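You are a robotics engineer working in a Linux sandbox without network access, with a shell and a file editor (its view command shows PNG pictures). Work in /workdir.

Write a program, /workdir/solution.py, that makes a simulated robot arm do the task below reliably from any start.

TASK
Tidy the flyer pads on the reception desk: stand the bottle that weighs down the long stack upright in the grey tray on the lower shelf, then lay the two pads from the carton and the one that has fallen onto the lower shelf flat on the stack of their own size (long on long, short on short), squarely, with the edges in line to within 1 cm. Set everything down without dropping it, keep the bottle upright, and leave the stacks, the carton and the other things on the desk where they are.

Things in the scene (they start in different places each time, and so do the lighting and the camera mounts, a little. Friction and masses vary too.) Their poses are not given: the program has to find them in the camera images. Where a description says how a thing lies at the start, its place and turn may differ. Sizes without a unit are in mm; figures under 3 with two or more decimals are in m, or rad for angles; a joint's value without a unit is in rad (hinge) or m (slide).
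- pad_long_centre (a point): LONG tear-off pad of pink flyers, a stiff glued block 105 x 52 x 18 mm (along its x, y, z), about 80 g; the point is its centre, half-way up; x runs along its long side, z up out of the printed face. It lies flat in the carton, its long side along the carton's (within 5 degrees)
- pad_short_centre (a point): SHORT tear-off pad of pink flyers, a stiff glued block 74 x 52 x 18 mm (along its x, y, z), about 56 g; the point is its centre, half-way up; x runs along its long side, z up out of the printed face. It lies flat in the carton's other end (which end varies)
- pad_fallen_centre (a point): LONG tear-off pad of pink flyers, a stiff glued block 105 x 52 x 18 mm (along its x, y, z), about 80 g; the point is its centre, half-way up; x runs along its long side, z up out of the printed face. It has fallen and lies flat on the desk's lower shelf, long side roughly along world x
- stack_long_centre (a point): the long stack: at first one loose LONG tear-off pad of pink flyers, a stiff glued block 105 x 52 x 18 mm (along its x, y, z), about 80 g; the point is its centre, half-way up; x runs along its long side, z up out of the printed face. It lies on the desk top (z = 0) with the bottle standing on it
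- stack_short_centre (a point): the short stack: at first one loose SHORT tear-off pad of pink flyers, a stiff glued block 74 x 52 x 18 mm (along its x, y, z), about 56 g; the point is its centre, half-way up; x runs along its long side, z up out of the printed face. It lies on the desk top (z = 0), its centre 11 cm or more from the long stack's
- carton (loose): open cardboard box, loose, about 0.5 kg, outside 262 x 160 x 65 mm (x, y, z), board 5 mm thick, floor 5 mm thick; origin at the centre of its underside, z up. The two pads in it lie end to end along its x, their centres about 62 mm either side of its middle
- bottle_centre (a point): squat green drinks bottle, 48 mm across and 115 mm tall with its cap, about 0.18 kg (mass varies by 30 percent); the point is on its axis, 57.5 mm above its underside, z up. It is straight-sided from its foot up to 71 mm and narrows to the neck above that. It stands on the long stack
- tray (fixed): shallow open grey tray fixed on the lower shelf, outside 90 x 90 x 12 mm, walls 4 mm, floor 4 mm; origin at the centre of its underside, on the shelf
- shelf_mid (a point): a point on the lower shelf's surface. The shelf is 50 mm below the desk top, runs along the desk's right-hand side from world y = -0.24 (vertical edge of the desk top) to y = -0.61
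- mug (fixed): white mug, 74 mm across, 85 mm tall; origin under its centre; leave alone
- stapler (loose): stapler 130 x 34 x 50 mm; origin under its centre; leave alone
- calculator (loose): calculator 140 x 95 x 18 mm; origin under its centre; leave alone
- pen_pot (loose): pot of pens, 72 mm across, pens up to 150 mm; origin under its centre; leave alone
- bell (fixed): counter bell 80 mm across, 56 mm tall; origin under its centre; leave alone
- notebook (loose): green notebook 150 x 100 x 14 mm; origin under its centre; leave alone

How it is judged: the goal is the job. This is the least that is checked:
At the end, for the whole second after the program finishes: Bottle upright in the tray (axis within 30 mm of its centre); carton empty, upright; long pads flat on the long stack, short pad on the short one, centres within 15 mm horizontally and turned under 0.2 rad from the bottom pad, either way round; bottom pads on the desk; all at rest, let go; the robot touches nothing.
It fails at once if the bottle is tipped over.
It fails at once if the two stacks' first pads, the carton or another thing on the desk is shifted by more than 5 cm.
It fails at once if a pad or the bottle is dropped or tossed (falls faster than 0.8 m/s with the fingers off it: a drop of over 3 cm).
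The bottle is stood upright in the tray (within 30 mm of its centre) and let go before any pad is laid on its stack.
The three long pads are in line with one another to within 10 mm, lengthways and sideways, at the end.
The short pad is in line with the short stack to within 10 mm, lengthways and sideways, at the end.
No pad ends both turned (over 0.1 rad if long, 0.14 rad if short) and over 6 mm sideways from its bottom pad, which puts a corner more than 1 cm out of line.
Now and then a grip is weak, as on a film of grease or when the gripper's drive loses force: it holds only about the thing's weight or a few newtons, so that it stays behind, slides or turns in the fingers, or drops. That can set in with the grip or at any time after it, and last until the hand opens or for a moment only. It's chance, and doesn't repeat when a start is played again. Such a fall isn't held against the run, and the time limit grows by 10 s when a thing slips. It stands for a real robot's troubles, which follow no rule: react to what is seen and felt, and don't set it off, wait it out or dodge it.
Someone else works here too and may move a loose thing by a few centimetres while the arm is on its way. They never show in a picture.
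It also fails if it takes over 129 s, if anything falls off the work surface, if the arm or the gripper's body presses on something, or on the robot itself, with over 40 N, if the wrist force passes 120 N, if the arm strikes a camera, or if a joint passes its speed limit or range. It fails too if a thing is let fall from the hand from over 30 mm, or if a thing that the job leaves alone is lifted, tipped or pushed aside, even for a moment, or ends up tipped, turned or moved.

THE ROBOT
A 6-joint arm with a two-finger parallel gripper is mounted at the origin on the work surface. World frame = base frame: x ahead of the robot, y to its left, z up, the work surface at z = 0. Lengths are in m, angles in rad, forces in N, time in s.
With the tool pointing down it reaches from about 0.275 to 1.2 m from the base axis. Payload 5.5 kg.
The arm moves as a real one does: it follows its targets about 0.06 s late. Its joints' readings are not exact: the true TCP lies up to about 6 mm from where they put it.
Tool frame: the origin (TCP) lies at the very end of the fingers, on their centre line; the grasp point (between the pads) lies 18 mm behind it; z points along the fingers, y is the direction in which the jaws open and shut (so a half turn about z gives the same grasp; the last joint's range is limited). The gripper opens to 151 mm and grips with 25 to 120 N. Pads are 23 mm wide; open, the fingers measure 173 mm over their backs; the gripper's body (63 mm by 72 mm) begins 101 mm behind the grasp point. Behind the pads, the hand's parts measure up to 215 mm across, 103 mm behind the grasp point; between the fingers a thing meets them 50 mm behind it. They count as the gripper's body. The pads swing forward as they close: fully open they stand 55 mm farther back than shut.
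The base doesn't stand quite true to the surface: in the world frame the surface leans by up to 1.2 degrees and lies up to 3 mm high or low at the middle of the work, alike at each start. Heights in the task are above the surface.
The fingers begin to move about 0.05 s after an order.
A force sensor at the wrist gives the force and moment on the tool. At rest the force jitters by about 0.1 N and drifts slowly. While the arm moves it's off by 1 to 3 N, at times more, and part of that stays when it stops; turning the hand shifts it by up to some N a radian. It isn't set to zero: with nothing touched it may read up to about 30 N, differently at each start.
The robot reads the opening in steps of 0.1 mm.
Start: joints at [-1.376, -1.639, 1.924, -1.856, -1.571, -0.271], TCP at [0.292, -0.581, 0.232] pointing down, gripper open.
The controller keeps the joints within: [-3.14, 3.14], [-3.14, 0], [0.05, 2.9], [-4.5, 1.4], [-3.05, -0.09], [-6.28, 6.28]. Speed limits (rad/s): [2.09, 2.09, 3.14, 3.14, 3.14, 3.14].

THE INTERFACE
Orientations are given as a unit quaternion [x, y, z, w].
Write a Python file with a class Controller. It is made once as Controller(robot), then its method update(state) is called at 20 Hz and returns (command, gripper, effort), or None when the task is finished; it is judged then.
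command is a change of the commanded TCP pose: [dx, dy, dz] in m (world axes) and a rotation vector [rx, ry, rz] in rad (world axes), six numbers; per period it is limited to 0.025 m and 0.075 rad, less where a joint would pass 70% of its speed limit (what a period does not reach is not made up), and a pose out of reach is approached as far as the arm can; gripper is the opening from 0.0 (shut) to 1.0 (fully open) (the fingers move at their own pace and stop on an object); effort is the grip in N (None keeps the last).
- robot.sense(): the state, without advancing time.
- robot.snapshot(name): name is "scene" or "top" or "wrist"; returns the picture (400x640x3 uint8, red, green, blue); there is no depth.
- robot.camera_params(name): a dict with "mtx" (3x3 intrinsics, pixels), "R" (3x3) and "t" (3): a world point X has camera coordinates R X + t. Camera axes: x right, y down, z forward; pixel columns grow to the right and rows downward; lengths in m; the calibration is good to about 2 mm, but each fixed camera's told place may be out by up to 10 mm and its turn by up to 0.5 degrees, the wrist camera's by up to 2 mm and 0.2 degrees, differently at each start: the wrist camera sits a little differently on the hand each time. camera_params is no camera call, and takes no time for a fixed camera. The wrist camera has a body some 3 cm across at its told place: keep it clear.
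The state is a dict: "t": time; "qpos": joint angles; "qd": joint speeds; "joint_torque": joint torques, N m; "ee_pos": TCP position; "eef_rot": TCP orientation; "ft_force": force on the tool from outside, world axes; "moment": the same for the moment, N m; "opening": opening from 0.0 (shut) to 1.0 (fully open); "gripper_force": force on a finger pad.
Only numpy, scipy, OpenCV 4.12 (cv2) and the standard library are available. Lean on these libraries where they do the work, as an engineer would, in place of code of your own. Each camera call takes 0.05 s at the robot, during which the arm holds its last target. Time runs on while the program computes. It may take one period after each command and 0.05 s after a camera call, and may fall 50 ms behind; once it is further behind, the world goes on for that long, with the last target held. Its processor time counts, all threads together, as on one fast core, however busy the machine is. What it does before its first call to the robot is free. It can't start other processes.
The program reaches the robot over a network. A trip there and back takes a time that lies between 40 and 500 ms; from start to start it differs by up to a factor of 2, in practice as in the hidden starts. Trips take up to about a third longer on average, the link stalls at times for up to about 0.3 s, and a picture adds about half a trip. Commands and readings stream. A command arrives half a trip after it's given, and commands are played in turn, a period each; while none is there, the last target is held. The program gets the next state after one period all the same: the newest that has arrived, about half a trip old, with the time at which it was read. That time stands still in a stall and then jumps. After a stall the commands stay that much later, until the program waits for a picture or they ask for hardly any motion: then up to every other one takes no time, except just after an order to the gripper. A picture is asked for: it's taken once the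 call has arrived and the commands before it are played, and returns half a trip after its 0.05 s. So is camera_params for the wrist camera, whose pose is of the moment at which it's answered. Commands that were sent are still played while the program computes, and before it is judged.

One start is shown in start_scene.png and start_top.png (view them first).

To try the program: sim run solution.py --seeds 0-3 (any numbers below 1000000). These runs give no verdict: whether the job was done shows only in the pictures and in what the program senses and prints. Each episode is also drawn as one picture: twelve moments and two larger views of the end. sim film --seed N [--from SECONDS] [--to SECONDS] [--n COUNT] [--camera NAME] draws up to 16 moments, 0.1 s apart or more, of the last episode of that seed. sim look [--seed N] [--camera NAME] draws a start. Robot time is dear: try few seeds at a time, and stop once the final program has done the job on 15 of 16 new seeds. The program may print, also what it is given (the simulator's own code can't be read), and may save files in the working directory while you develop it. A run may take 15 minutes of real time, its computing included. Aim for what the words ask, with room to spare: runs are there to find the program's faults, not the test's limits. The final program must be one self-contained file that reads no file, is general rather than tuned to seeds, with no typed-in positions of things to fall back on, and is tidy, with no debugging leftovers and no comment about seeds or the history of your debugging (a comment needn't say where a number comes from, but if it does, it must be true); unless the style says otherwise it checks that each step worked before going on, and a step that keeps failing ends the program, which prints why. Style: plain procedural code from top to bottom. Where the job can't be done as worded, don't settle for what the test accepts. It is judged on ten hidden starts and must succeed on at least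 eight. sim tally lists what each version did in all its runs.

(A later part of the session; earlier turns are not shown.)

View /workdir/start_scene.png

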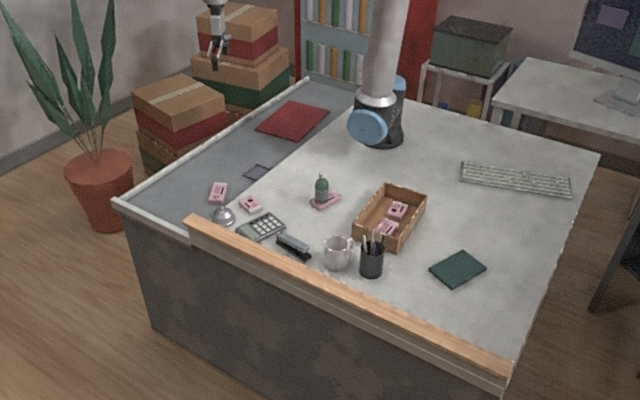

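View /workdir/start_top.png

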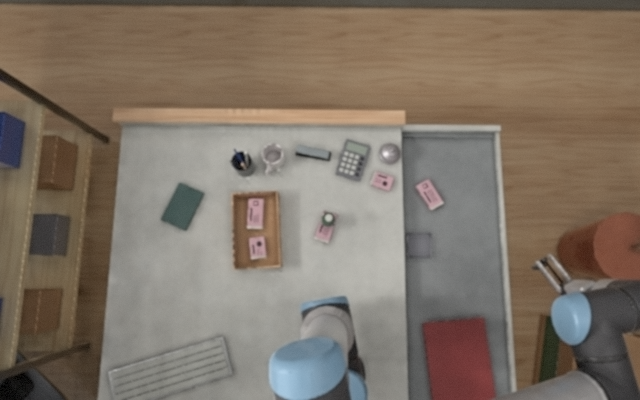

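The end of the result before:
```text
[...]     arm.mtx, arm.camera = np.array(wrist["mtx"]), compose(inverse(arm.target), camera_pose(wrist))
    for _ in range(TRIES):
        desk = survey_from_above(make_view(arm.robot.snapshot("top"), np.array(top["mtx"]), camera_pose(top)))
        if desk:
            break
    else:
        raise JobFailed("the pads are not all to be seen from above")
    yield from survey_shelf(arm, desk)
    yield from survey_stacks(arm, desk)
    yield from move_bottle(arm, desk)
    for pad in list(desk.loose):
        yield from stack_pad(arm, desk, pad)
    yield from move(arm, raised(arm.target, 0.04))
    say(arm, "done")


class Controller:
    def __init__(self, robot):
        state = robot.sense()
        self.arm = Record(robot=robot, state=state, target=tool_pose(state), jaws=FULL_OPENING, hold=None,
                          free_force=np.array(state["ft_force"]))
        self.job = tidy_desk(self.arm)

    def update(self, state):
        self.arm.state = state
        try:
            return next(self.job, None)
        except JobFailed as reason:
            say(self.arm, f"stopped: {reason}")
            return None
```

```bash
cd /workdir && sed -n 328,560p solution.py
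```

```bash
cd /workdir && sed -n 560,803p solution.py; cat dev/wrap.py; ls dev
```

```bash
cd /workdir && python3 -c "
import cv2, numpy as np
fs=[f'pics/film_35_{s}.png' for s in range(100,108)]+[f'pics/film_45_{s}.png' for s in range(108,116)]
t=[]
for f in fs:
    im=cv2.imread(f); c=im[790:1060,740:1120].copy(); cv2.putText(c,f[-7:-4],(5,20),0,0.7,(0,255,255),2); t.append(c)
cv2.imwrite('dev/ends.png',np.vstack([np.hstack(t[i:i+4]) for i in range(0,16,4)]))
"
```

View /workdir/dev/ends.png

```text
# ---------------------------------------------------------------- finding the other things

def sharp_edge(view, patch):
    """The edge pixels of a roughly known patch: half-way between the colours just inside and just outside."""
    x, y, width, height = cv2.boundingRect(cv2.dilate(patch.view(np.uint8), None, iterations=8))
    window = np.s_[y:y + height, x:x + width]
    colour, patch = view.image[window].astype(np.float32), patch[window].astype(np.uint8)
    core, near, far = cv2.erode(patch, None), *(cv2.dilate(patch, None, iterations=n) for n in (3, 5))
    inside, outside = (weighted_blur(colour, np.dstack([zone] * 3).astype(np.float32), 4)
                       for zone in (core, far - near))
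    alike = np.sum((colour - (inside + outside) / 2) * (inside - outside), axis=2) > 0
    patch = cv2.morphologyEx(core | near & alike, cv2.MORPH_OPEN, np.ones((5, 5)))
    contours = cv2.findContours(patch, cv2.RETR_LIST, cv2.CHAIN_APPROX_NONE, offset=(x, y))[0]
    edge = np.vstack([contour[:, 0] for contour in contours if len(contour) > 25] + [np.zeros((0, 2), int)])
    in_the_open = cv2.erode(view.free.view(np.uint8), np.ones((5, 5)), borderValue=0)
    return edge[in_the_open[edge[:, 1], edge[:, 0]] > 0]


def fit_bottle(view, edge, guess, slack):
    """Fit the bottle to the edge pixels of its green part. The result has a misfit in pixels.

    slack: how far its position (3 lengths) and its lean (1 angle) are expected to differ from the guess.
    """
    sight = rays(view, edge)
    shoulder = guess.pos + guess.rot.apply([0, 0, BOTTLE_GREEN[1][0]])

    def placed(change):
        lean = Rotation.from_rotvec([change[3], change[4], 0])
        return pose(shoulder + change[:3] + lean.apply(guess.pos - shoulder), lean * guess.rot)

    def outside(foot, profile):
        heights, radii = np.transpose(profile)
        z = np.union1d(heights, np.linspace(heights[0], heights[-1], 12))
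        eye, ray = foot.rot.inv().apply(view.camera.pos - foot.pos), foot.rot.inv().apply(sight)
        points = eye[:2] + (ray[:, :2] / ray[:, 2:])[:, None] * (z - eye[2])[:, None]
        return np.min(np.linalg.norm(points, axis=2) - np.interp(z, heights, radii), axis=1)

    def misfit(change):
        foot = placed(change)
        distance = np.maximum(outside(foot, BOTTLE_GREEN), -outside(foot, BOTTLE_CAP))
        pixels = distance * view.mtx[0, 0] / np.linalg.norm(shoulder + change[:3] - view.camera.pos)
        return np.r_[np.arcsinh(pixels + 0.5), 2.5 * change / np.r_[slack, slack[-1]]]

    centre, _ = cv2.minEnclosingCircle(edge.astype(np.float32))
    start = np.r_[on_level(view, centre, shoulder[2] - 0.008)[:2] - shoulder[:2], 0, 0, 0]
    result = least_squares(misfit, start, x_scale=[1e-3] * 3 + [0.03] * 2, ftol=1e-4, max_nfev=25)
    foot = placed(result.x)
    foot.misfit = np.percentile(np.abs(np.sinh(result.fun[:-5])), 70)
    return foot


def find_bottle(view, guess, slack):
    """The best fit of the bottle to a green patch. Glare can pale the green, so several shades are tried."""
    greenness = -view.red - 0.5 * view.blue
    expected = project(view, guess.pos + guess.rot.apply([0, 0, BOTTLE_GREEN[1][0]]))
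    fits = []
    for least in (0.09, 0.06, 0.14):
        green = cv2.morphologyEx(((greenness > least) & view.free).view(np.uint8), cv2.MORPH_OPEN, np.ones((3, 3)))
        patches = [(centre, patch) for centre, area, patch in blobs(green, 400)
                   if area < 9000 and np.percentile(greenness[patch], 75) > 0.12]
        for _, patch in sorted(patches, key=lambda item: np.linalg.norm(item[0] - expected))[:2]:
            edge = sharp_edge(view, patch)
            if len(edge) > 60:
                foot = fit_bottle(view, edge, guess, slack)
                if foot.misfit < 1.8 and abs(foot.pos[2] - guess.pos[2]) < 0.09:
                    fits.append(foot)
        if any(foot.misfit < 1.2 for foot in fits):
            break
    return min(fits, key=lambda foot: foot.misfit, default=None)


def find_tray(view, centre, radius):
    """The tray's rim, near a point and at its height: the square on the shelf with an edge along each side."""
    step, half, plane = 0.0015, radius + TRAY_SIDE * 0.7, pose(centre)
    grey = (np.hypot(view.red, view.blue) < 0.13) & view.free
    usable = cv2.erode(rectify(view, cv2.erode(grey.astype(np.float32), np.ones((9, 9))), plane, half, step), None)
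    light = rectify(view, cv2.GaussianBlur(view.light, (0, 0), 0.8), plane, half, step)
    slopes = np.dstack([cv2.Sobel(light, -1, 1, 0) * usable, cv2.Sobel(light, -1, 0, 1) * usable]) / 8
    middle, reach = len(light) // 2, round((TRAY_SIDE - TRAY_BOARD) / 2 / step)
    y, x = (np.indices(light.shape) - middle) * step
    allowed = (np.hypot(x, y) < radius) & (centre[1] + y < SHELF_Y[1] - TRAY_SIDE / 3)
    best_score, best = 0.02, None
    for turn in np.radians(np.arange(0, 90, 3)):
        spin = cv2.getRotationMatrix2D((middle, middle), np.degrees(turn), 1)
        turned = cv2.warpAffine(slopes, spin, light.shape)
        sides = []
        for axis, size in ((1, (1, 2 * reach - 8)), (0, (2 * reach - 8, 1))):
            across = turned @ spin[1 - axis, :2].astype(np.float32)
            line = cv2.GaussianBlur(np.minimum(np.abs(cv2.blur(across, size)), 0.08), (0, 0), 2)
            sides += [np.roll(line, reach, axis), np.roll(line, -reach, axis)]
        where = cv2.warpAffine(allowed.view(np.uint8), spin, light.shape, flags=cv2.INTER_NEAREST)
        _, score, _, (column, row) = cv2.minMaxLoc(np.prod(sides, axis=0), where)
        if score > best_score ** 4:
            best_score = score ** 0.25
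            best = pose(centre + about_z(turn).apply([x[row, column], y[row, column], 0]), about_z(turn))
    return best


def fit_carton(view, guess):
    """The carton's pose: the one whose silhouette covers most brown and least grey."""
    vote = np.where(view.brown, 1, np.where(view.pink, 0, -1)) * view.free
    x, y, z = CARTON_SIZE

    def placed(change):
        return pose(guess.pos + [change[0] / 1000, change[1] / 1000, 0], about_z(change[2] / 100) * guess.rot)

    def cost(change):
        corners = box_corners(placed(change), (-x / 2, x / 2), (-y / 2, y / 2), (0, z))
        return np.linalg.norm(change) * 5 - vote[silhouette(view, corners)].sum()

    simplex = np.vstack([np.zeros(3), 12 * np.eye(3)])
    return placed(minimize(cost, np.zeros(3), method="Nelder-Mead",
                           options=dict(initial_simplex=simplex, xatol=0.5, fatol=50, maxfev=120)).x)


def find_pen_pot(view, near):
    """The pen pot, whose pens stand higher than the mug: the darkest spot that is neither green nor brown."""
    step, half = 0.004, 0.42
    plane = pose(near + 0.06 * UP)
    darkness = rectify(view, np.exp(-view.light) * (np.abs(view.red) < 0.09), plane, half, step)
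    x, y = plane.pos[:2, None, None] - half + np.indices(darkness.shape)[::-1] * step
    reach = np.hypot(x, y)
    column, row = cv2.minMaxLoc(cv2.GaussianBlur(darkness, (0, 0), 5) * ((reach > 0.4) & (y > SHELF_Y[1])))[3]
    return np.array([x[row, column], y[row, column], 0])


def survey_from_above(view):
    """A rough plan of the desk from the top camera, or None if not all the pads show."""
    strong_red = cv2.dilate((view.red > 0.4).view(np.uint8), np.ones((7, 7))) > 0
    pink = cv2.morphologyEx((view.pink & ~strong_red).view(np.uint8), cv2.MORPH_OPEN, np.ones((3, 3)))
    on_shelf, in_carton, on_desk = [], [], []
    for centre, _, patch in blobs(pink, 50):
        spot = on_level(view, centre, PAD_HEIGHT)
        if not (spot[0] > 0 and 0.275 < np.linalg.norm(spot[:2]) < 0.95 and spot[1] > SHELF_Y[0]):
            continue
        inner, outer = (cv2.dilate(patch.view(np.uint8), None, iterations=n) > 0 for n in (3, 6))
        if spot[1] < SHELF_Y[1]:
            group, level = on_shelf, SHELF_Z
        elif view.brown[outer & ~inner].mean() > 0.4:
            group, level = in_carton, CARTON_BOARD
        else:
            group, level = on_desk, 0
        points = np.array([on_level(view, pixel, level + PAD_HEIGHT) for pixel in np.argwhere(patch)[:, ::-1]])
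        group.append(Record(points=points, blue=view.blue[patch].sum()))
    if not on_shelf or len(in_carton) < 2 or not on_desk:
        return None
    fallen = max(on_shelf, key=lambda patch: patch.blue)    # pink has blue in it, the red folder hardly any
    carton = spread_of(np.vstack([patch.points for patch in in_carton[:2]]))
    carton = fit_carton(view, pose(carton.pos * [1, 1, 0], carton.rot))
    # The two stacks are the two ends of what is pink on the desk top.
    stacks = np.vstack([patch.points for patch in on_desk])
    along = spread_of(stacks).rot.inv().apply(stacks)[:, 0]
    ends = [stacks[np.abs(along - end) < PAD_WIDTH].mean(axis=0) for end in (along.min(), along.max())]
    return Record(loose=[Record(name="the fallen pad", kind="long", face=spread_of(fallen.points)),
                         Record(name="the carton's long pad", kind="long", face=spread_of(in_carton[0].points)),
                         Record(name="the carton's short pad", kind="short", face=spread_of(in_carton[1].points))],
                  stack_spots=ends, carton=carton, pen_pot=find_pen_pot(view, carton.pos),
                  stacks={}, bottle=None, tray=None, heights=[])


# ---------------------------------------------------------------- what is known of the desk

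def all_pads(desk):
    return desk.loose + [pad for stack in desk.stacks.values() for pad in stack]


def other_pads(desk, pad):
    return [other for other in all_pads(desk) if other is not pad]


def note_height(desk, face, nominal):
    desk.heights.append((face.pos[0], face.pos[1], face.pos[2] - nominal))


def surface_error(desk, point):
    """How much higher than stated the furniture stands here: a plane through the pads measured so far."""
    samples = np.reshape(desk.heights, (-1, 3))
    rows = np.c_[np.ones(len(samples)), samples[:, :2] - point[:2]]
    prior = np.diag([0.1, 0.12, 0.12])
    return np.linalg.lstsq(np.vstack([rows, prior]), np.r_[samples[:, 2], 0, 0, 0], rcond=None)[0][0]


def floor_under(point):
    return SHELF_Z if point[1] < SHELF_Y[1] else 0.0


def clear_height(desk, start, end):
    """The height that clears everything along a straight way."""
    tall = [(desk.pen_pot, PENS_HEIGHT)]
    if not desk.stacks:
        tall += [(spot, PAD_HEIGHT + BOTTLE_HEIGHT) for spot in desk.stack_spots]
    if desk.bottle:
        tall.append((desk.bottle.pos, desk.bottle.pos[2] + BOTTLE_HEIGHT))
    way = np.linspace(start[:2], end[:2], 30)
    passed = [top for spot, top in tall if np.linalg.norm(way - spot[:2], axis=1).min() < 0.14]
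    return max(passed + [MUG_HEIGHT]) + HEADROOM


def sight_pad(view, desk, pad, planes, radius):
    """Look for a pad near some planes and update its pose, taking care not to mistake another for it."""
    others = [other.face for other in other_pads(desk, pad) if other.kind == pad.kind]
    for plane in planes:
        for face in find_pads(view, pad.kind, plane, radius, view.free):
            if not any(flat_distance(face.pos, other.pos) < 0.02 and face.pos[2] < other.pos[2] + PAD_HEIGHT / 2
                       for other in others):
                pad.face = face
                return True
    return False


def sight_held_pad(view, pad, held):
    """The pad's pose in the tool frame, allowing for its having slid or turned in the fingers."""
    expected = compose(view.tool, held)
    for pitch in (0, 0.35, -0.35, 0.7, -0.7, 1.05, -1.05):
        swing = Rotation.from_rotvec(view.tool.rot.apply([0, pitch, 0]))
        for face in find_pads(view, pad.kind, pose(expected.pos, swing * expected.rot), 0.025, view.free, turns=[0]):
            if np.linalg.norm(face.pos - view.tool.pos) < 0.045 and face.pos[2] > view.tool.pos[2] - 0.015:
                return compose(inverse(view.tool), face)
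    return None


def stray_pink(view, pads):
    """The pink patches that the given pads don't account for, leaving out their pale glow on the desk."""
    pink = view.pink & view.free & (view.red > 0.12)
    for pad in pads:
        pink &= ~silhouette(view, pad_corners(pad.kind, pad.face), 8)
    return blobs(cv2.morphologyEx(pink.view(np.uint8), cv2.MORPH_OPEN, np.ones((5, 5))), 150)


# ---------------------------------------------------------------- planning the hand's poses

def obstacles(desk, pad):
    """What the fingers must miss when they take a pad, as boxes (frame of the top's centre, half sizes)."""
```

```text
    """What the fingers must miss when they take a pad, as boxes (frame of the top's centre, half sizes)."""
    x, y, z = np.array(CARTON_SIZE) / [2, 2, 1]
    board = CARTON_BOARD / 2
    floor = pad_corners(pad.kind, levelled(pad.face))[:, 2].min()
    boxes = [(pose(floor * UP), (2, 2)),
             (desk.tray, (TRAY_SIDE / 2,) * 2),
             (raised(desk.bottle, BOTTLE_HEIGHT), (BOTTLE_RADIUS,) * 2)]
    if floor < SHELF_Z / 2:
        boxes.append((pose([0, SHELF_Y[1] + 2, 0]), (2, 2)))
    for side in (-1, 1):
        boxes.append((compose(desk.carton, pose([side * (x - board), 0, z])), (board, y)))
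        boxes.append((compose(desk.carton, pose([0, side * (y - board), z])), (x, board)))
    return boxes + [(other.face, (PAD_LENGTH[other.kind] / 2, PAD_WIDTH / 2)) for other in other_pads(desk, pad)]


def clearance(hand, width, boxes):
    """The least distance between some boxes and the fingers, ready to grip a width; negative if they overlap."""
    points = [(x, side * (width / 2 + JAW_GAP + y), -tip_setback(width) - start)
              for start, thickness, half_width in FINGER_PARTS for side in (-1, 1)
              for x in np.linspace(-half_width, half_width, 7) for y in np.linspace(0, thickness, 7)]
    points = hand.pos + hand.rot.apply(points)
    least = 1.0
    for frame, half in boxes:
        local = frame.rot.inv().apply(points - frame.pos)
        least = min(least, np.c_[np.abs(local[:, :2]) - half, local[:, 2]].max(axis=1).min())
    return least


def plan_grasp(desk, pad, yaw):
    """The grasp with room for the fingers: across the middle if it can be, else off it, else by the ends."""
    face, boxes = levelled(pad.face), obstacles(desk, pad)
    length, best = PAD_LENGTH[pad.kind], None
    for turn, width, span, handicap in ((0, PAD_WIDTH, length, 0), (np.pi / 2, length, PAD_WIDTH, 0.008)):
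        frame = compose(face, pose([0, 0, TIP_HEIGHT - PAD_HEIGHT - tip_setback(width)], about_z(turn)))
        rot = either_way(frame.rot * POINT_DOWN, yaw)
        for shift in product(np.array([0, -0.12, 0.12, -0.24, 0.24]) * span, (0, -0.002, 0.002), (0, 0.003)):
            hand = pose(frame.pos + frame.rot.apply(shift), rot)
            room = clearance(hand, width, boxes)
            fault = max(0, 0.004 - room) + 4 * max(0, 0.001 - room) + np.abs(shift) @ [0.15, 0.5, 0.5] + handicap
            if not best or fault < best.fault:
                best = Record(hand=hand, in_pad=compose(inverse(face), hand), width=width, room=room, fault=fault)
            if fault == 0:
                return best
    return best


def placing_pose(held, goal, outline):
    """The hand's pose that brings a held thing to a level goal, with the hand leaning no more than is safe.

    held: the thing in the tool frame; outline: a function giving its outermost points for a pose.
    """
    rot = goal.rot * held.rot.inv()
    upright = about_z(yaw_of(rot)) * POINT_DOWN
    lean = (rot * upright.inv()).as_rotvec()
    angle = np.linalg.norm(lean)
    if angle < 0.07:
        return pose(goal.pos - upright.apply(held.pos), upright)
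    rot = Rotation.from_rotvec(lean * min(1, 0.45 / angle)) * upright
    hand = pose(goal.pos - rot.apply(held.pos), rot)
    return raised(hand, outline(goal)[:, 2].min() - outline(compose(hand, held))[:, 2].min())


# ---------------------------------------------------------------- moving

def opening_of(arm):
    return arm.state["opening"] * FULL_OPENING


def has_closed_on_nothing(arm):
    return opening_of(arm) < arm.jaws + 0.002


def has_lost_hold(arm):
    return arm.hold is not None and has_closed_on_nothing(arm)


def grips_firmly(arm):
    return arm.state["gripper_force"] > 0.7 * GRIP_FORCE


def command(arm, target):
    """One period, at the end of which the commanded pose is the target."""
    step = np.r_[target.pos - arm.target.pos, (target.rot * arm.target.rot.inv()).as_rotvec()]
    arm.target = target
    yield step, np.clip(arm.jaws / FULL_OPENING, 0, 1), GRIP_FORCE


def wait(arm, periods):
    for _ in range(periods):
        yield from command(arm, arm.target)


def move(arm, goal):
    """A smooth straight move. Returns None, or why it stopped short: "lost" or "bump"."""
    start, force = arm.target, arm.free_force
    speed, acceleration = (0.38, 1.6) if arm.hold is None else (0.3, 1.1)
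    shift = goal.pos - start.pos
    turn = yaw_of(goal.rot) - yaw_of(start.rot)
    lean = (about_z(-turn) * goal.rot * start.rot.inv()).as_rotvec()
    distance, angle = np.linalg.norm(shift), abs(turn) + np.linalg.norm(lean)
    duration = max(1.5 * distance / speed, np.sqrt(6 * distance / acceleration), 1.2 * angle, np.sqrt(angle))
    for u in np.linspace(0, 1, int(np.ceil(duration / PERIOD)) + 1)[1:]:
        u = u * u * (3 - 2 * u)
        yield from command(arm, pose(start.pos + u * shift,
                                     about_z(u * turn) * Rotation.from_rotvec(u * lean) * start.rot))
        if has_lost_hold(arm):
            return "lost"
        if distance > 0.005 and (arm.state["ft_force"] - force) @ shift / distance < -BUMP_FORCE:
            for _ in range(2):
                back = min(0.01, u * distance / 2) * shift / distance
                yield from command(arm, pose(arm.target.pos - back, arm.target.rot))
            return "bump"
    return None


def travel(arm, desk, goal, hang=0.0):
    """Go up, across and down, with what hangs below the TCP clear of everything on the way."""
    here = arm.target
    if flat_distance(here.pos, goal.pos) < 0.008 and turn_between(here, goal) < 0.15:
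        return (yield from move(arm, goal))
    height = clear_height(desk, here.pos, goal.pos) + hang
    for leg in (raised(here, max(0, height - here.pos[2])), raised(goal, max(0, height - goal.pos[2])), goal):
        trouble = yield from move(arm, leg)
        if trouble:
            return trouble
    return None


def creep(arm, z):
    """Feel the way down to a height. Returns None, "touch" or "lost"."""
    for _ in range(500):
        seen = arm.state["ee_pos"][2]
        if has_lost_hold(arm):
            return "lost"
        if arm.state["ft_force"][2] - arm.free_force[2] > TOUCH_FORCE:
            yield from command(arm, raised(arm.target, seen - arm.target.pos[2]))
            return "touch"
        if seen < z + 0.0004:
            return None
        here = arm.target.pos[2]
        yield from command(arm, raised(arm.target, min(0, max(z, seen - CREEP_LEAD, here - 0.0003) - here)))
    raise JobFailed("the arm doesn't follow its way down")


def look(arm):
    """Come to rest, take a wrist picture, and note the force read while nothing is touched."""
    yield from wait(arm, 3)
    for _ in range(TRIES):
        image = arm.robot.snapshot("wrist")
        arm.state = arm.robot.sense()
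        if np.abs(arm.state["qd"]).max() < 0.02:
            break
        yield from wait(arm, 2)
    arm.target = tool_pose(arm.state)
    if np.linalg.norm(arm.state["ft_force"] - arm.free_force) < 0.75 * BUMP_FORCE:
        arm.free_force = np.array(arm.state["ft_force"])
    view = make_view(image, arm.mtx, compose(arm.target, arm.camera))
    view.tool = arm.target
    view.free = ~hand_mask(view, view.tool, opening_of(arm))
    return view


def grip(arm, width):
    """Close on a thing of known width. Returns whether it is held firmly."""
    arm.jaws = width - SQUEEZE
    firm = 0
    for _ in range(40):
        yield from wait(arm, 1)
        firm = firm + 1 if grips_firmly(arm) else 0
        if firm == 2 or has_closed_on_nothing(arm):
            break
    if firm == 2 and abs(opening_of(arm) - width) < 0.006:
        arm.hold = width
    return arm.hold is not None


def let_go(arm, opening):
    arm.jaws, arm.hold = opening, None
    for _ in range(60):
        yield from wait(arm, 1)
        if opening_of(arm) > opening - 0.006:
            return
    raise JobFailed("the fingers don't open")


def release(arm, opening, trouble):
    """Let go; what is still held after a bump is first lowered until it touches."""
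    if trouble == "bump":
        yield from look(arm)
        yield from creep(arm, arm.target.pos[2] - 0.03)
    yield from let_go(arm, opening)


def say(arm, message):
    print(f"{arm.state['t']:6.1f} s  {message}")


# ---------------------------------------------------------------- the first look round

def survey_shelf(arm, desk):
    """Measure the shelf's height on the fallen pad and find the tray, first from afar and then from above it."""
    fallen = desk.loose[0]
    x = np.mean([pad.face.pos[0] for pad in desk.loose])
    for y in (SHELF_Y[1] - 0.135, SHELF_Y[0] + 0.135, SHELF_Y[1] - 0.08):
        yield from travel(arm, desk, pointing_down([x, y], OVERVIEW_HEIGHT, -np.pi / 2))
        view = yield from look(arm)
        if sight_pad(view, desk, fallen, [fallen.face], 0.06):
            note_height(desk, fallen.face, SHELF_Z + PAD_HEIGHT)
        rough = find_tray(view, np.array([x, y, SHELF_Z + TRAY_HEIGHT]), 0.28)
        if not rough:
            continue
        yield from move(arm, pointing_down(rough.pos - [0.03, 0, 0], MUG_HEIGHT + HEADROOM, 0))
        desk.tray = find_tray((yield from look(arm)), rough.pos + surface_error(desk, rough.pos) * UP, 0.03)
        if desk.tray:
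            return
    raise JobFailed("the tray is not to be seen on the shelf")


def survey_stacks(arm, desk):
    """Find the bottle and the two stacks, with the wide side of the picture along the line between them."""
    x, y, _ = desk.stack_spots[1] - desk.stack_spots[0]
    middle = np.mean(desk.stack_spots, axis=0)
    rot = either_way(about_z(np.arctan2(y, x) + np.pi / 2) * POINT_DOWN, -0.3)
    for back in (0.03, -0.01, 0.07):
        yield from travel(arm, desk, pointing_down(middle - rot.apply([back, 0, 0]), OVERVIEW_HEIGHT, yaw_of(rot)))
        view = yield from look(arm)
        desk.bottle = find_bottle(view, pose(middle), (1, 1, 0.003, 0.005))
        if not desk.bottle:
            continue
        free = view.free & ~silhouette(view, bottle_outline(desk.bottle), 4)
        spot = max(desk.stack_spots, key=lambda spot: flat_distance(spot, desk.bottle.pos))
        short = next(find_pads(view, "short", pose(spot), 0.06, free, flat=True), None)
        long = next(find_pads(view, "long", pose(desk.bottle.pos), 0.05, free, flat=True), None)
        if short:
            desk.stacks = {"short": [Record(kind="short", face=short)],
                           "long": [Record(kind="long", face=long or pose(desk.bottle.pos))]}
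            for face in filter(None, (short, long)):
                note_height(desk, face, PAD_HEIGHT)
            desk.bottle.pos[2] = PAD_HEIGHT + surface_error(desk, desk.bottle.pos)
            return
    raise JobFailed("the bottle and the stacks are not to be seen on the desk")


# ---------------------------------------------------------------- the bottle
import pickle,time,numpy as np,traceback,os
np.set_printoptions(precision=1,suppress=True,linewidth=200)
G={'__name__':'sol'}
exec(compile(open('/workdir/solution.py').read(),'solution.py','exec'),G)
S={}
def show(f):
    if f is None or f is False or f is True: return str(f)
    if not hasattr(f,'pos'): return str(f)
    return f"{f.pos*1000} {f.rot.as_euler('ZYX',degrees=True)} "+' '.join(f'{k}={getattr(f,k):.3f}' for k in('score','seen','misfit') if hasattr(f,k))
def P(*a): print(f"   [{S['arm'].state['t']:.1f}]",*a)
def tap(n,fmt=show):
    f=G[n]
    def w(*a,**k):
        r=f(*a,**k);P(n,a[1] if n=='fit_pad' else '',fmt(r));return r
    G[n]=w
for n in('fit_pad','find_bottle','find_tray','sight_held_pad','sight_held_bottle'): tap(n)
tap('plan_grasp',lambda g:f'room {g.room*1000:.1f} w {g.width} fault {g.fault*1000:.1f}')
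_look=G['look']
def look(arm):
    t=arm.target
    v=yield from _look(arm)
    P('LOOK',S['n'],show(v.tool),'drift',(v.tool.pos-t.pos)*1000,'open',round(arm.state['opening']*151,1),round(arm.state['gripper_force']))
    with open(S['file'],'ab') as f: pickle.dump((v.image,v.mtx,v.camera.pos,v.camera.rot.as_quat(),arm.state),f)
    S['n']+=1
    return v
G['look']=look
_creep=G['creep']
def creep(arm,z):
    r=yield from _creep(arm,z)
    P('creep',r,'z-goal',round((arm.state['ee_pos'][2]-z)*1000,1),arm.state['ft_force']-arm.free_force);return r
G['creep']=creep
if os.path.exists('/workdir/dev/hook.py'): exec(open('/workdir/dev/hook.py').read())
class Controller(G['Controller']):
    def __init__(s,r):
        super().__init__(r);S['arm']=s.arm;S['n']=0
        m=r.camera_params('top')['mtx'];S['file']=f"/workdir/dev/log_{abs(s.arm.state['ft_force'][0]*1e4):.0f}.pkl";open(S['file'],'wb').close();print(S['file']);s.weak=False
    def update(s,st):
        if s.arm.hold and (st['gripper_force']<20)!=s.weak:
            s.weak=not s.weak;P('GRIPFORCE',st['gripper_force'],st['opening']*151)
        r=super().update(st)
        if r is None: print(s.arm.mtx[:2].ravel(),show(s.arm.camera))
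        return r
a1.py
a2.py
a3.py
a4.py
e2.pkl
ed.py
ex_922535.pkl
explore.py
explore2.py
lib.py
log_142228.pkl
log_26686.pkl
log_27273.pkl
log_31324.pkl
log_5137.pkl
log_53166.pkl
log_57719.pkl
log_62093.pkl
log_62904.pkl
log_69830.pkl
log_71704.pkl
log_85667.pkl
log_mix.pkl
m.png
m2.png
o1.txt
o2.txt
o3.txt
o4.txt
o5.txt
o6.txt
part1.py
part2.py
sh.py
t1.py
t10.py
t2.py
t3.py
t4.py
t5.py
t6.py
t7.py
t8.py
t9.py
top
wrap.py
```

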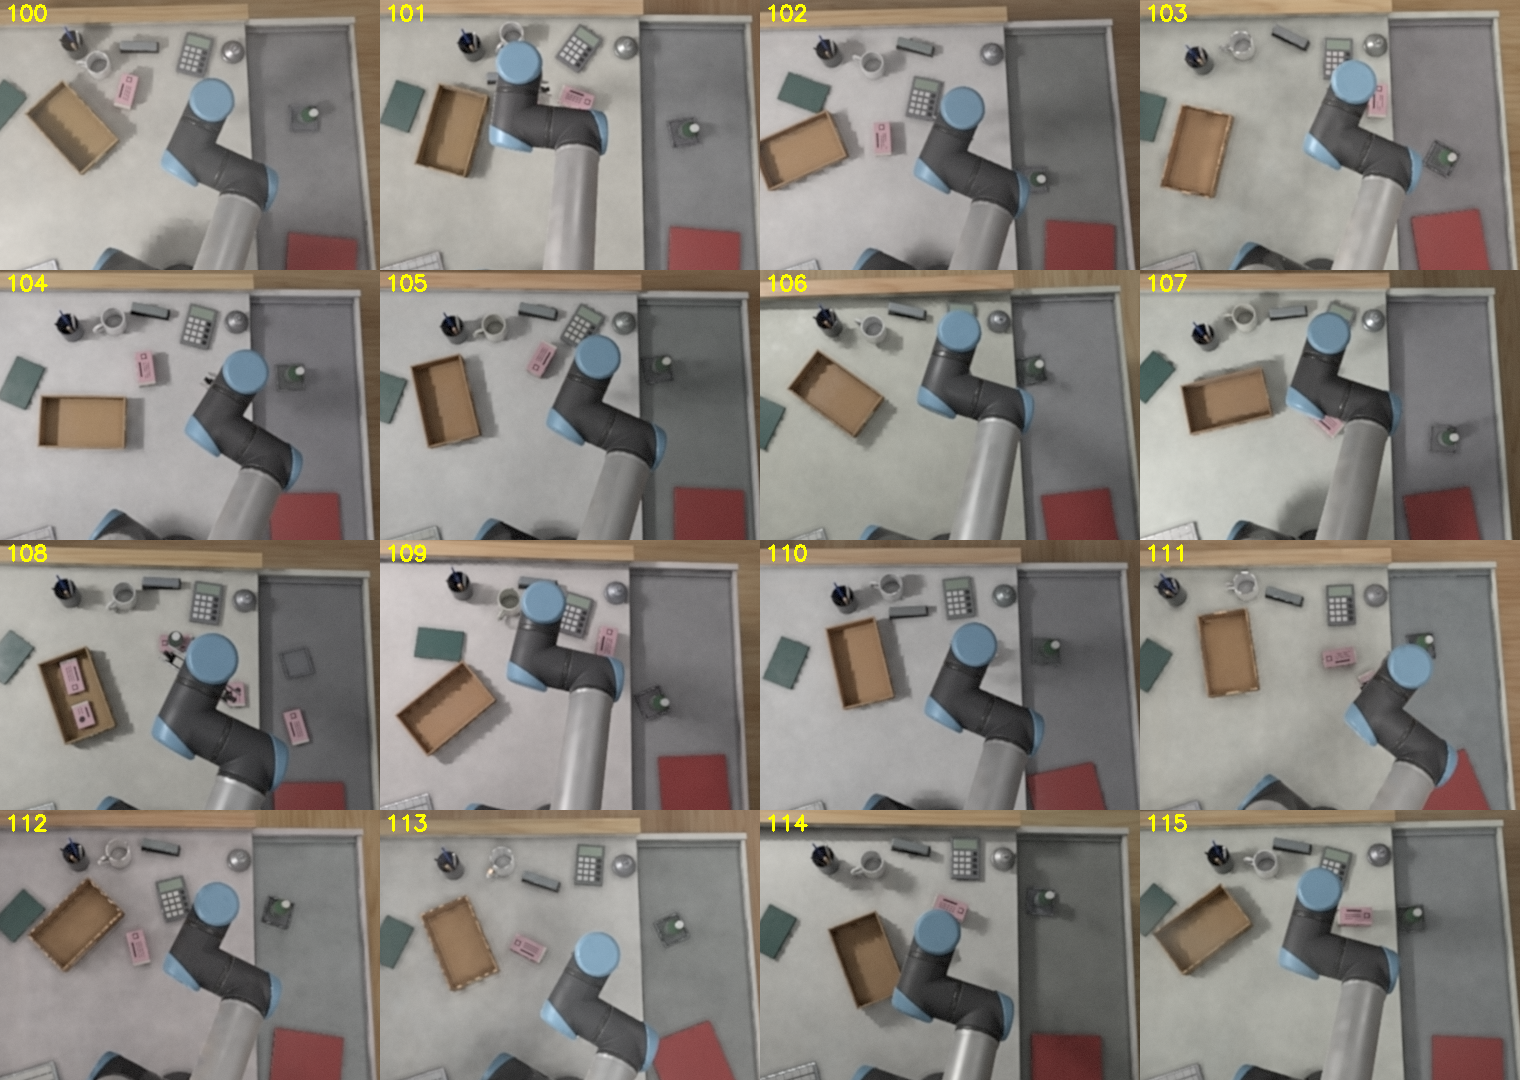

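```bash
cd /workdir && python3 -c "
import cv2, numpy as np, solution as s
fs=[f'pics/film_35_{k}.png' for k in range(100,108)]+[f'pics/film_45_{k}.png' for k in range(108,116)]
t=[]
for f in fs:
    im=cv2.imread(f); c=cv2.resize(im[675:1125,0:600],(400,300),interpolation=cv2.INTER_AREA); cv2.putText(c,f[-7:-4],(5,40),0,0.7,(0,255,255),2); t.append(c)
cv2.imwrite('dev/ends.png',np.vstack([np.hstack(t[i:i+4]) for i in range(0,16,4)]))
im=cv2.imread('pics/film_45_108.png')[675:1125,0:600,::-1].copy()
v=s.make_view(im,np.eye(3),s.pose([0,0,0]))
g=-v.red-0.5*v.blue
for least in (0.09,0.06,0.14):
    m=cv2.morphologyEx((g>least).view(np.uint8),cv2.MORPH_OPEN,np.ones((3,3)))
    print(least,[(c.round(),a,round(float(np.percentile(g[p],75)),3)) for c,a,p in s.blobs(m,200)])
print('bottle greenness',np.percentile(g[60:100,165:185],[10,50,90]))
print('pad red,blue',np.percentile(v.red[70:130,410:460],[25,50,75]),np.percentile(v.blue[70:130,410:460],[25,50,75]), v.pink[70:130,410:460].mean())
"; sim tally | tail -40; md5sum solution.py
```

View /workdir/dev/ends.png

```text
0.09 [(array([163.,  76.]), np.int32(1518), 0.125)]
0.06 [(array([165.,  76.]), np.int32(1932), 0.118), (array([41.,  9.]), np.int32(209), 1.13)]
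0.14 []
bottle greenness [0.08461642 0.09863108 0.11823962]
pad red,blue [0.14086771 0.16733813 0.17889798] [0.07047844 0.08464217 0.08864307] 0.8853333333333333
version 1, dev/explore.py: 1 runs, on seeds 0; peak wrist force 5 N, highest fall 0 mm, largest shift of a thing to be left alone 0 mm
version 2, dev/explore2.py: 1 runs, on seeds 0; peak wrist force 122 N, highest fall 0 mm, largest shift of a thing to be left alone 3 mm
version 3, dev/explore2.py: 1 runs, on seeds 0; peak wrist force 11 N, highest fall 0 mm, largest shift of a thing to be left alone 2 mm
version 4, dev/wrap.py: 6 runs, on seeds 0-4; peak wrist force 23 N, highest fall 0 mm, largest shift of a thing to be left alone 2 mm
version 5, dev/wrap.py: 6 runs, on seeds 2-3,5,9,12,24; peak wrist force 122 N, highest fall 2 mm, largest shift of a thing to be left alone 2 mm
version 6, dev/wrap.py: 14 runs, on seeds 2,5,12,24,37,58,67,71,101,105; peak wrist force 57 N, highest fall 106 mm, largest shift of a thing to be left alone 3 mm
version 7, solution.py as it stands: 16 runs, on seeds 100-115; peak wrist force 34 N, highest fall 0 mm, largest shift of a thing to be left alone 2 mm
2e605feedcb27d239941487c89291cf7  solution.py
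```

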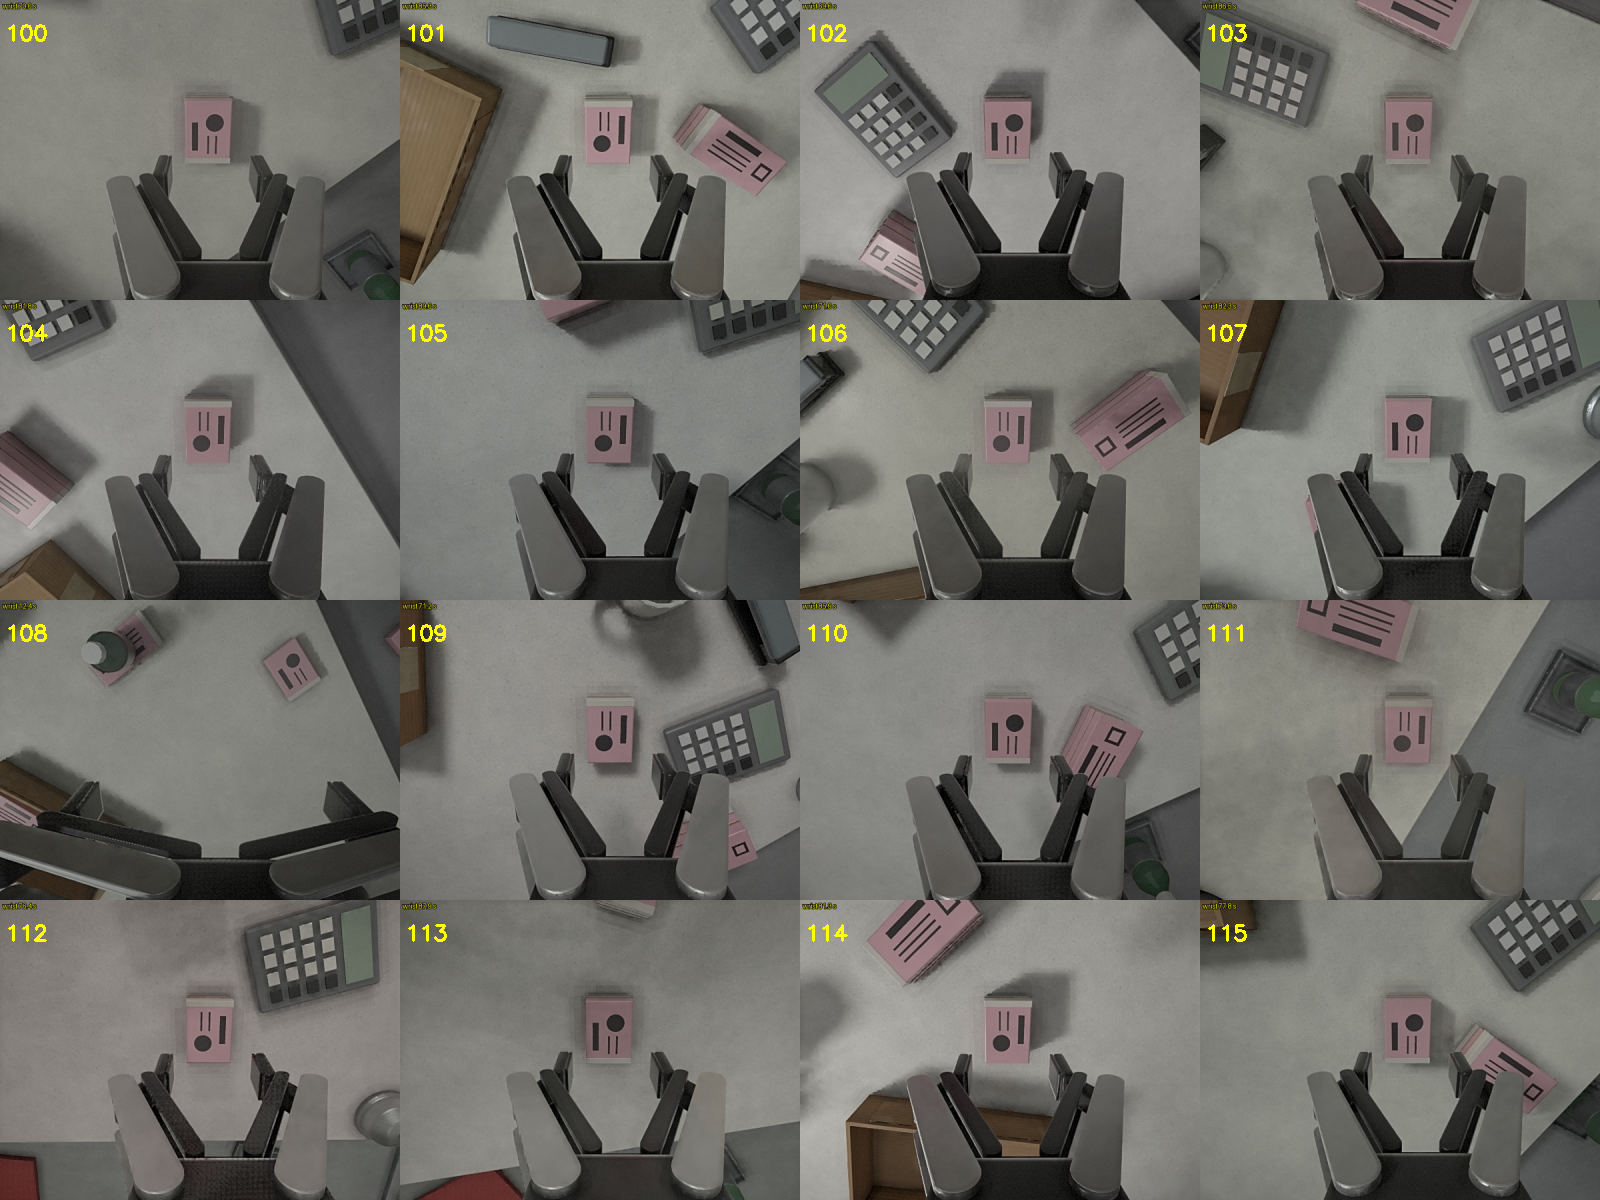

